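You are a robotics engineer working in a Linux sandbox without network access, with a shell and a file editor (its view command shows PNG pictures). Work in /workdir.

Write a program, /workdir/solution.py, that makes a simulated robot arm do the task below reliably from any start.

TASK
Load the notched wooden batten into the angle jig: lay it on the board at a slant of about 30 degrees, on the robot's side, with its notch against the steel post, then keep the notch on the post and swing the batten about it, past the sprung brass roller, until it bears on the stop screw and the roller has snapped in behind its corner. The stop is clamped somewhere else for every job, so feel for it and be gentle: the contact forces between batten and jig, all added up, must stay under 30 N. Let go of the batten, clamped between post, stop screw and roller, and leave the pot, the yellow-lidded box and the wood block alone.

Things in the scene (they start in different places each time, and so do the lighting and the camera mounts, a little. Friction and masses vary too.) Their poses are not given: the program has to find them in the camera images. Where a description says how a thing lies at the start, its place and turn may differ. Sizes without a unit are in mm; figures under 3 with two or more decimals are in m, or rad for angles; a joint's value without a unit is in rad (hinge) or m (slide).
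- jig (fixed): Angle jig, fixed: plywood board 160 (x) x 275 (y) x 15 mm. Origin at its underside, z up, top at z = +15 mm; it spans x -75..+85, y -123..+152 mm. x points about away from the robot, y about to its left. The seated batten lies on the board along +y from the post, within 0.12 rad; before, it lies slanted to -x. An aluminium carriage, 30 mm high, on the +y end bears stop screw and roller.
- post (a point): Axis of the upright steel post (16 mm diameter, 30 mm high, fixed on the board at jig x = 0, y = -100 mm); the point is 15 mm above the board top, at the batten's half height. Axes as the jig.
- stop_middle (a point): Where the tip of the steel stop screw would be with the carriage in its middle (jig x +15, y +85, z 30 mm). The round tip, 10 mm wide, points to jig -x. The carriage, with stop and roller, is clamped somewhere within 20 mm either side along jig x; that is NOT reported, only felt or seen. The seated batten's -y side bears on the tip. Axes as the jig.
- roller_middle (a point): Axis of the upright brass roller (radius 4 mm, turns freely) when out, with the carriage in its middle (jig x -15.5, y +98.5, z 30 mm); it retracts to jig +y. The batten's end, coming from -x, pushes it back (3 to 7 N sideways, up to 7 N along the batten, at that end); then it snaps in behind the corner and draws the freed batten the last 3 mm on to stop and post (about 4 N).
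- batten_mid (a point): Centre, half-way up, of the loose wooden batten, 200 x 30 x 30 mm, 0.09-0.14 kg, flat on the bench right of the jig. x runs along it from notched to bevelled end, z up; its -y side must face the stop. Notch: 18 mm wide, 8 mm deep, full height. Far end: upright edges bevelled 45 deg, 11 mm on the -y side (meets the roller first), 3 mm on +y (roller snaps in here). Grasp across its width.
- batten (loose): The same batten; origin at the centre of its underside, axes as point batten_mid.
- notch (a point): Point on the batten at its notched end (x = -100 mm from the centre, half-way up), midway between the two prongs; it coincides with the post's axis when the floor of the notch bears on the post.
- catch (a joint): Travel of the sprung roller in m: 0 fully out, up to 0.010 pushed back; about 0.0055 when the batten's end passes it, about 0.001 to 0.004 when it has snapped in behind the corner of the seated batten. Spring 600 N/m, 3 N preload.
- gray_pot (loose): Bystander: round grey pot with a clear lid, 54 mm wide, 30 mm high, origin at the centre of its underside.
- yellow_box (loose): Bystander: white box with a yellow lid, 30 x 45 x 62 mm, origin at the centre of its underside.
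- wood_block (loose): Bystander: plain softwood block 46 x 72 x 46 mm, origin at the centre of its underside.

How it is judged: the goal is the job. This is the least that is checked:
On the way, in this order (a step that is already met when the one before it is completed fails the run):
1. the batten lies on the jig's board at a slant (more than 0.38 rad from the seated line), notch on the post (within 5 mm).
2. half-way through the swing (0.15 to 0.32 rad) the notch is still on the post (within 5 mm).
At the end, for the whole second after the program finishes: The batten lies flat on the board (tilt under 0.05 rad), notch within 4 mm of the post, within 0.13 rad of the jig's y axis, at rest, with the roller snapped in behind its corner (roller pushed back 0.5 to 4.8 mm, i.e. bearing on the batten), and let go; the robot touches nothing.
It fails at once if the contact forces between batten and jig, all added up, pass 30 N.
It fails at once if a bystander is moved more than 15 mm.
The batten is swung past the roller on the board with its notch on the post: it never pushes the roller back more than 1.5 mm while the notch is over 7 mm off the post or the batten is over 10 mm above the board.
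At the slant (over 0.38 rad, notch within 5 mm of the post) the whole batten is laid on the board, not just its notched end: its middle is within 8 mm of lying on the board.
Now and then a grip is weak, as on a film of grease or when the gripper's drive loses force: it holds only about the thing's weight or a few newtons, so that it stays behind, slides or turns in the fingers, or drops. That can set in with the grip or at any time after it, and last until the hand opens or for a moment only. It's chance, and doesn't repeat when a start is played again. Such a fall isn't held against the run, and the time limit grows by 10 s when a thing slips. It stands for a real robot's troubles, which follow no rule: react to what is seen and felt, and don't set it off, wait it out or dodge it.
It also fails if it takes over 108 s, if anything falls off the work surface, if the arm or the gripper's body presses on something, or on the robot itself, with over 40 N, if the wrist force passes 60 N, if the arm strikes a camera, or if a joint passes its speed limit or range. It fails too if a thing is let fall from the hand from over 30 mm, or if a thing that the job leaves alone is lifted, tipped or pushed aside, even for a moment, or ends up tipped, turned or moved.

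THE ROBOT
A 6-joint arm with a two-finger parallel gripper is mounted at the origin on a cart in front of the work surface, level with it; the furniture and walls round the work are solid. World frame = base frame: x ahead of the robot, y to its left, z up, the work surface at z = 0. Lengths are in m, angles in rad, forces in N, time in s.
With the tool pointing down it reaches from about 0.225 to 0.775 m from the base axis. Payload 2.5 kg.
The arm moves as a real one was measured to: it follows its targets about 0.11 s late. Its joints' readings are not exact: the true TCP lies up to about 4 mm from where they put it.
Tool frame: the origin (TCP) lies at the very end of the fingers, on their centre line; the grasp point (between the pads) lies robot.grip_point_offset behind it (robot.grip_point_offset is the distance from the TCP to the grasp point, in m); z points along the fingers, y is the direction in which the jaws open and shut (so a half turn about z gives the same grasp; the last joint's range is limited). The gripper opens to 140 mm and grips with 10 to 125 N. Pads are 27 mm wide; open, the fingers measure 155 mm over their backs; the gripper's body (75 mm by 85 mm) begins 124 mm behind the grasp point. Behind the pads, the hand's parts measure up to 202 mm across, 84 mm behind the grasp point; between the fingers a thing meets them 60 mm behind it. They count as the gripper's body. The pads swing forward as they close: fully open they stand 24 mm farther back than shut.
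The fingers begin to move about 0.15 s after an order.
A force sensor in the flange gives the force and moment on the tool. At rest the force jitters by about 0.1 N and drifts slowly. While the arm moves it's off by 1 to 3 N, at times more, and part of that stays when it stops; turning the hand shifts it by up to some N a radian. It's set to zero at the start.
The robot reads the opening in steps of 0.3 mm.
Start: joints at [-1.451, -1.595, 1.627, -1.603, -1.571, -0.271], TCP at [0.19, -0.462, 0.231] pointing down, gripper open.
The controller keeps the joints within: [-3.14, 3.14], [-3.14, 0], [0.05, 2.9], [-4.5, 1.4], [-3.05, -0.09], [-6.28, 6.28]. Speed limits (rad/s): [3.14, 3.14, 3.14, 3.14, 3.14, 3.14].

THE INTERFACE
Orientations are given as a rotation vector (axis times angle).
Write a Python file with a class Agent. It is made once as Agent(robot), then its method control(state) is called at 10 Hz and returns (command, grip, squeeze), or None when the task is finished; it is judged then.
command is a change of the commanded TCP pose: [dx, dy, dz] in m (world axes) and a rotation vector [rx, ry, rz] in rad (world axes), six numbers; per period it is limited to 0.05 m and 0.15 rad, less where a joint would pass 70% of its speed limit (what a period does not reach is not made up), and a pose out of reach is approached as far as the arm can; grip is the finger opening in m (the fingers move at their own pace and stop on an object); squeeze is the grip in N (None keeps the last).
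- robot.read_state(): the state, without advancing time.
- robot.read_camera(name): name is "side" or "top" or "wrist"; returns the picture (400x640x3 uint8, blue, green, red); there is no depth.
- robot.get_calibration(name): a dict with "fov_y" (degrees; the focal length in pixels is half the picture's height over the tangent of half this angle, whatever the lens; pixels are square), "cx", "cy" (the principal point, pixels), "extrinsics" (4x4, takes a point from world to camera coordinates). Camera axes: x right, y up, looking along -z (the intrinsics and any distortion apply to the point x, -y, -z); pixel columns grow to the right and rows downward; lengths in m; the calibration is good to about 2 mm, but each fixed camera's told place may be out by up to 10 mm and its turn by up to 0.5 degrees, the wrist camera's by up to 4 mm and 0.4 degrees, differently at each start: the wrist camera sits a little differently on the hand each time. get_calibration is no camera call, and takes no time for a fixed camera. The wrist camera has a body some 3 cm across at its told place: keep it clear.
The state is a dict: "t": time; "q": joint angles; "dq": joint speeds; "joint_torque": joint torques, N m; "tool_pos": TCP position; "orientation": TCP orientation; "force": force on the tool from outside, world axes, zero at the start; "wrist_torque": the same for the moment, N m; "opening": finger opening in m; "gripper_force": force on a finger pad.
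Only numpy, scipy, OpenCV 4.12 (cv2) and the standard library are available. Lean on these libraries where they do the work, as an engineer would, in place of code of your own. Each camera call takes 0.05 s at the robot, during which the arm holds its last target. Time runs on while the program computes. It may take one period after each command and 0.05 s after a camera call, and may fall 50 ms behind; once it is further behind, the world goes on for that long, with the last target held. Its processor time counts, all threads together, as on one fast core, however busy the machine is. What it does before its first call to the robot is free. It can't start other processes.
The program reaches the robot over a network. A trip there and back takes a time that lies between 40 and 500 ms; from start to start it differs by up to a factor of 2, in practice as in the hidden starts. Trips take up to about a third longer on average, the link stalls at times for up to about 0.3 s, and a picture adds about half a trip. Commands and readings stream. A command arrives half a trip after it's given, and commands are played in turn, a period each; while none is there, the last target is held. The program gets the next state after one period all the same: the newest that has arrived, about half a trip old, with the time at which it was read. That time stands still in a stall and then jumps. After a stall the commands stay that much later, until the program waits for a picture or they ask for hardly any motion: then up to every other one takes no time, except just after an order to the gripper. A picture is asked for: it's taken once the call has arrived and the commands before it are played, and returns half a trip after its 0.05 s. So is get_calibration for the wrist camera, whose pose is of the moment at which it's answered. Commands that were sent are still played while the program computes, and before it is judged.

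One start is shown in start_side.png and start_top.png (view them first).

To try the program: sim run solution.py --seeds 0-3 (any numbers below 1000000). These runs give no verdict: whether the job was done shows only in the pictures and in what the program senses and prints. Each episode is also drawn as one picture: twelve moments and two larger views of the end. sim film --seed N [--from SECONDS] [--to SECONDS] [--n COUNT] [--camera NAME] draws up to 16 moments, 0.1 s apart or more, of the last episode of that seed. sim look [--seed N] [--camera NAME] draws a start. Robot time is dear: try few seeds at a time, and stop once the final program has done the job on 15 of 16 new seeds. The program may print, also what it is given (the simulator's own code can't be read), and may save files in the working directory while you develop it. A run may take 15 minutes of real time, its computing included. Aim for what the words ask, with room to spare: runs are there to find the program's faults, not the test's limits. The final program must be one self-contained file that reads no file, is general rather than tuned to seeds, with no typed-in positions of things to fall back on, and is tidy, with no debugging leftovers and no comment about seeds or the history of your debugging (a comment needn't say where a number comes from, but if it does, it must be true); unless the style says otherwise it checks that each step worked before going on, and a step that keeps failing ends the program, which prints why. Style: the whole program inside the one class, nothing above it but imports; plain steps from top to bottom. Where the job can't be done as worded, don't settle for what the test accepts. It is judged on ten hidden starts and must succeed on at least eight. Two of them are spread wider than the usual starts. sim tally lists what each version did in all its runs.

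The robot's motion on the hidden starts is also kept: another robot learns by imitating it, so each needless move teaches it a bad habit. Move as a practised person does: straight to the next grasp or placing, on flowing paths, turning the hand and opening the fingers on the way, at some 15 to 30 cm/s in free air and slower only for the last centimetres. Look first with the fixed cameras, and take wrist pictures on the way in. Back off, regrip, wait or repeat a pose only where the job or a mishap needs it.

View /workdir/start_side.png

View /workdir/start_top.png

```bash
cd /workdir; ls -la; sim --help; sim run --help; sim look --help; sim film --help; nproc; python3 -V
```

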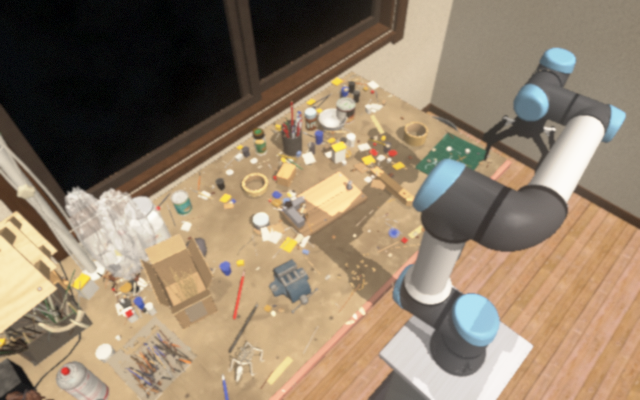

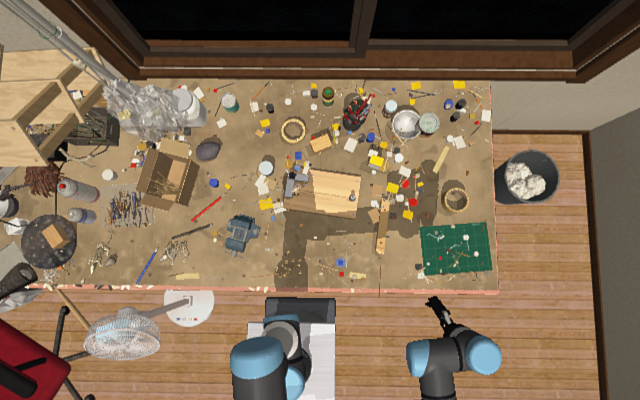

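```text
total 768
drwxr-xr-x  3 agent agent   4096 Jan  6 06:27 .
drwxr-xr-x 23 root  root    4096 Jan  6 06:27 ..
drwxr-xr-x  2 agent agent   4096 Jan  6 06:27 pics
-rw-r--r--  1 agent agent 375679 Jan  1  1970 start_side.png
-rw-r--r--  1 agent agent 394979 Jan  1  1970 start_top.png
usage: sim [-h] {run,look,film,tally} ...

positional arguments:
  {run,look,film,tally}

options:
  -h, --help            show this help message and exit
usage: sim run [-h] [--seeds SEEDS] [--film] program

positional arguments:
  program

options:
  -h, --help     show this help message and exit
  --seeds SEEDS
  --film
usage: sim look [-h] [--seed SEED] [--camera CAMERA]

options:
  -h, --help       show this help message and exit
  --seed SEED
  --camera CAMERA
usage: sim film [-h] [--seed SEED] [--from START] [--to STOP] [--n N]
                [--camera CAMERA]

options:
  -h, --help       show this help message and exit
  --seed SEED
  --from START
  --to STOP
  --n N
  --camera CAMERA
4
Python 3.13.15
```

```bash
cd /workdir; for s in 0 1 2 3; do sim look --seed $s --camera top; done; sim look --seed 0 --camera wrist; ls pics; sim tally; python3 -c "import matplotlib" ; python3 -c "import cv2,scipy;print(cv2.__version__,scipy.__version__)"
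```

```text
picture: /workdir/pics/look_1.png
picture: /workdir/pics/look_2.png
picture: /workdir/pics/look_3.png
picture: /workdir/pics/look_4.png
picture: /workdir/pics/look_5.png
look_1.png
look_2.png
look_3.png
look_4.png
look_5.png
no runs yet
4.12.0 1.16.1
Traceback (most recent call last):
  File "<string>", line 1, in <module>
    import matplotlib
ModuleNotFoundError: No module named 'matplotlib'
```

```bash
cd /workdir; python3 -c "
import cv2,numpy as np
ims=[cv2.resize(cv2.imread(f'pics/look_{i}.png')[110:300,230:480],None,fx=3.5,fy=3.5,interpolation=cv2.INTER_CUBIC) for i in range(1,5)]
print(cv2.imread('pics/look_1.png').shape)
cv2.imwrite('a.png',np.vstack([np.hstack(ims[:2]),np.hstack(ims[2:])]))"
```

View /workdir/a.png

View /workdir/pics/look_5.png

```text
(400, 640, 3)
```

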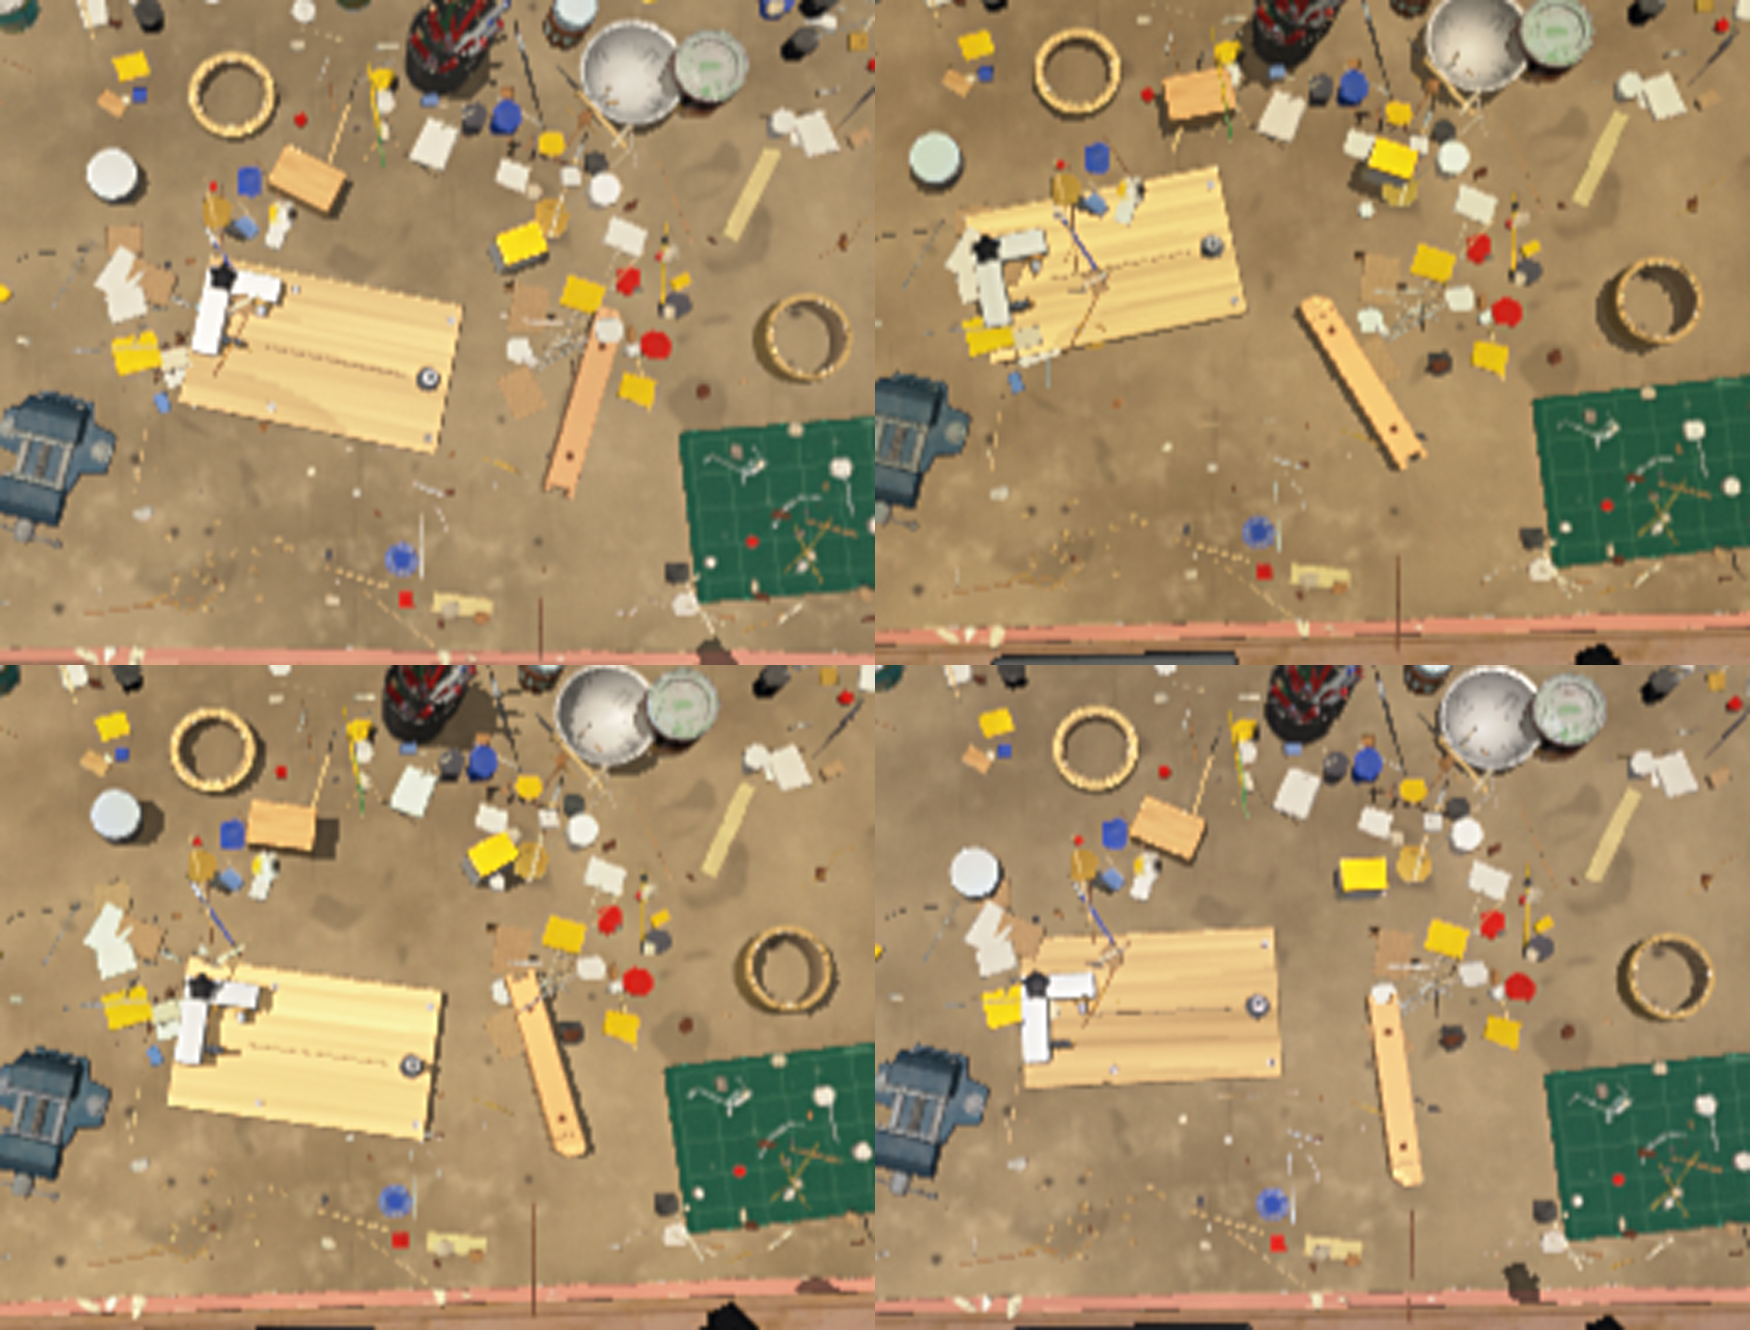

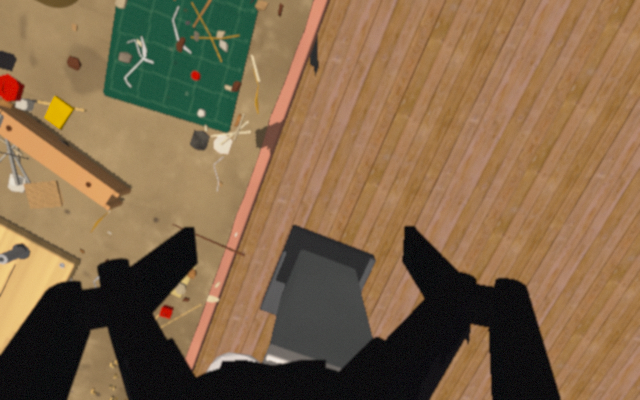

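```bash
cd /workdir; mkdir -p d; cat > probe.py <<'E'
import numpy as np, cv2, pickle, time, os
from scipy.spatial.transform import Rotation as R
class Agent:
    def __init__(s, robot):
        s.r=robot; s.g=s.run(); s.log=[]; s.n=len(os.listdir('/workdir/d'))
    def control(s, st):
        s.st=st
        return next(s.g,None)
    def snap(s,name):
        t0=s.r.read_state()['t']
        im=s.r.read_camera(name); t1=s.r.read_state()['t']; c=s.r.get_calibration(name); st=s.r.read_state()
        print(name,t0,t1,st['t'])
        s.log.append((name,im,c,st)); return c
    def go(s,p,rot,n):
        p0,r0=s.p.copy(),s.rot
        rv=(rot*r0.inv()).as_rotvec(); u0=0
        for i in range(1,n+1):
            u=(1-np.cos(np.pi*i/n))/2
            yield np.r_[(p-p0)*(u-u0),rv*(u-u0)],0.08,None
            print(np.round(s.st['t'],3),np.round(s.st['tool_pos'],4),np.round(s.st['force'],2),round(s.st['opening'],4))
            u0=u
        s.p,s.rot=np.array(p),rot
        for i in range(5):
            yield np.zeros(6),0.08,None
            print(np.round(s.st['t'],3),np.round(s.st['tool_pos'],4),np.round(s.st['force'],2),round(s.st['opening'],4))
    def run(s):
        print(s.st, s.r.grip_point_offset, [a for a in dir(s.r) if a[0]!='_'])
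        s.p=np.array(s.st['tool_pos']); s.rot=R.from_rotvec(s.st['orientation'])
        print(s.rot.as_matrix())
        for n in ('top','side','wrist'): print(s.snap(n))
        down=lambda a:R.from_euler('z',a)*R.from_euler('x',np.pi)
        a0=np.arctan2(*s.rot.as_matrix()[[1,0],0]); print(a0)
        a=round(a0/np.pi)*np.pi
        yield from s.go(np.array([.40,-.3,.16]),down(a),18); s.snap('wrist')
        yield from s.go(np.array([.45,-.1,.14]),down(a+1.2),18); s.snap('wrist')
        pickle.dump(s.log,open(f'/workdir/d/p{s.n}.pk','wb'))
E
sim run probe.py --seeds 0
```

```text
seed 0: ran (7.82 s)
  peaks (forces smoothed over 0.04 s; joint_speed as a share of its limit): {'wrist_N': 1.06, 'joint_speed': 0.22}
  printed:
    {'t': 0.0, 'q': array([-1.451304, -1.5945  ,  1.6272  , -1.6035  , -1.5708  , -0.271308]), 'dq': array([-1.22554678e-04, -1.24936859e-04, -7.55071856e-04, -4.10778580e-04,
           -5.17306352e-04,  6.61042321e-05]), 'joint_torque': array([ 4.21917387e-03, -2.23443943e+01, -2.37243052e+01, -2.65773955e+00,
           -1.96767851e-03,  2.64668449e-03]), 'tool_pos': array([ 0.19046802, -0.46230984,  0.23119886]), 'orientation': array([ 2.61047632e+00, -1.74785160e+00, -6.18797861e-07]), 'force': array([0., 0., 0.]), 'wrist_torque': array([-4.73592192e-05, -6.66359344e-04,  4.03087697e-04]), 'gripper_force': 0.0, 'opening': 0.140007} 0.0188 ['IKError', 'get_calibration', 'grip_point_offset', 'read_camera', 'read_state']
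    [[ 3.80928523e-01 -9.24604489e-01 -3.20913646e-06]
     [-9.24604489e-01 -3.80928523e-01 -4.08488857e-06]
     [ 2.55445470e-06  4.52323254e-06 -1.00000000e+00]]
    top 0.0 0.2 0.2
    {'fov_y': 51.416331853294515, 'cx': 316.43561080191904, 'cy': 199.17469225893677, 'extrinsics': array([[-2.01016497e-04, -9.99998893e-01,  1.47406731e-03,
            -7.40209819e-02],
           [ 9.91548953e-01, -8.08240230e-06,  1.29733087e-01,
            -6.25900679e-01],
           [-1.29732932e-01,  1.48768839e-03,  9.91547857e-01,
            -1.46935087e+00],
           [ 0.00000000e+00,  0.00000000e+00,  0.00000000e+00,
             1.00000000e+00]])}
    side 0.2 0.5 0.5
    {'fov_y': 47.69633638796366, 'cx': 323.81763831902003, 'cy': 201.4722838295045, 'extrinsics': array([[-0.72228497, -0.69153317, -0.00928955,  0.363736  ],
           [ 0.53483527, -0.56703397,  0.62643731, -0.405465  ],
           [-0.43846967,  0.44749787,  0.77941645, -1.2559681 ],
           [ 0.        ,  0.        ,  0.        ,  1.        ]])}
    wrist 0.5 0.7583 0.9333
    {'fov_y': 65.56351058013743, 'cx': 321.33047525719223, 'cy': 199.07077270186232, 'extrinsics': array([[-0.92488592, -0.38024175,  0.00149898, -0.01615028],
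           [ 0.37010904, -0.90112962, -0.22579793, -0.4561901 ],
           [ 0.08720858, -0.20828254,  0.97417301, -0.57320063],
           [ 0.        ,  0.        ,  0.        ,  1.        ]])}
    -1.1799960000009702
    1.017 [ 0.1905 -0.4623  0.2312] [-0.18 -0.26 -0.17] 0.14
    1.108 [ 0.1905 -0.4623  0.2312] [ 0.12 -0.07 -0.04] 0.14
    1.208 [ 0.1912 -0.4618  0.231 ] [ 0.09  0.15 -0.06] 0.14
    1.308 [ 0.1939 -0.4597  0.23  ] [-1.92  0.03 -0.03] 0.1217
    1.408 [ 0.1996 -0.4553  0.228 ] [-0.86  1.09 -0.87] 0.097
    1.533 [ 0.2104 -0.4469  0.2244] [-0.84  1.48 -0.64] 0.08
    1.625 [ 0.2175 -0.4415  0.222 ] [-1.53  0.36  1.09] 0.08
    1.725 [ 0.2296 -0.4322  0.2179] [-1.49  0.84 -0.76] 0.08
    1.825 [ 0.2445 -0.4207  0.2129] [-1.88  0.06  0.36] 0.08
    1.933 [ 0.2625 -0.4069  0.2068] [-1.45  0.15  0.56] 0.08
    2.033 [ 0.2801 -0.3932  0.2008] [-1.89  0.44  0.05] 0.08
    2.108 [ 0.2937 -0.3827  0.1962] [-3.47  0.18 -0.23] 0.08
    2.225 [ 0.3147 -0.3664  0.189 ] [-5.12 -1.01  0.31] 0.08
    2.308 [ 0.3293 -0.3551  0.1841] [-4.02  0.26  1.1 ] 0.08
    2.433 [ 0.3498 -0.3392  0.1771] [-4.5  -0.76 -0.89] 0.08
    2.525 [ 0.3632 -0.3287  0.1726] [-6.09 -1.69  0.13] 0.08
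    2.592 [ 0.3719 -0.3219  0.1696] [-5.77 -1.28 -0.44] 0.08
    2.733 [ 0.3867 -0.3103  0.1645] [-4.93 -1.44 -1.61] 0.08
    2.808 [ 0.3924 -0.3059  0.1626] [-5.3  -2.03 -0.63] 0.08
    2.933 [ 0.3981 -0.3014  0.1606] [-4.86 -1.55 -0.31] 0.08
    3.025 [ 0.3996 -0.3002  0.1601] [-5.39 -2.15 -0.21] 0.08
    3.133 [ 0.4  -0.3   0.16] [-5.32 -1.96 -0.83] 0.08
    3.217 [ 0.4  -0.3   0.16] [-5.   -2.21 -0.37] 0.08
    wrist 3.2167 3.5667 3.7167
    3.817 [ 0.4  -0.3   0.16] [-5.04 -1.94 -0.4 ] 0.08
    3.917 [ 0.4  -0.3   0.16] [-5.31 -2.22 -0.93] 0.08
    4.0 [ 0.4002 -0.2993  0.1599] [-6.23 -1.61 -0.48] 0.08
    4.117 [ 0.4007 -0.2972  0.1597] [-5.32 -3.36 -0.19] 0.08
    4.208 [ 0.4018 -0.2929  0.1592] [-5.2  -2.95 -0.08] 0.08
    4.317 [ 0.4039 -0.2846  0.1584] [-6.28 -2.75 -0.62] 0.08
    4.417 [ 0.4065 -0.2743  0.1574] [-7.1  -2.61 -0.2 ] 0.08
    4.483 [ 0.4085 -0.2662  0.1566] [-6.69 -2.81 -0.37] 0.08
    4.617 [ 0.4133 -0.2473  0.1547] [-7.05 -4.65 -0.27] 0.08
    4.708 [ 0.417  -0.2328  0.1533] [-6.78 -5.5   0.79] 0.08
    4.8 [ 0.4208 -0.2175  0.1518] [-7.14 -5.3  -0.94] 0.08
    4.883 [ 0.4244 -0.2031  0.1503] [-6.08 -6.08  0.49] 0.08
    5.025 [ 0.4305 -0.1787  0.1479] [-6.13 -6.42 -0.33] 0.08
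    5.108 [ 0.4339 -0.1649  0.1465] [-8.02 -6.76 -1.24] 0.08
    5.217 [ 0.4382 -0.1481  0.1449] [-5.12 -8.07  0.36] 0.08
    5.308 [ 0.4413 -0.1353  0.1435] [-5.17 -8.13 -1.82] 0.08
    5.417 [ 0.4445 -0.1223  0.1422] [-6.62 -7.33 -1.37] 0.08
    5.508 [ 0.4467 -0.1134  0.1414] [-6.12 -8.63 -0.19] 0.08
    5.608 [ 0.4484 -0.1063  0.1406] [-5.88 -7.34  0.19] 0.08
    5.717 [ 0.4495 -0.1018  0.1402] [-4.94 -8.81 -0.36] 0.08
    5.808 [ 0.4499 -0.1003  0.14  ] [-5.4  -7.55 -0.46] 0.08
    5.917 [ 0.45 -0.1   0.14] [-5.17 -8.15 -0.32] 0.08
    6.008 [ 0.45 -0.1   0.14] [-5.6  -8.13 -0.33] 0.08
    wrist 6.0083 6.3083 6.45
seed 0 drawn, picture: /workdir/pics/film_1_0.png
1 run
```

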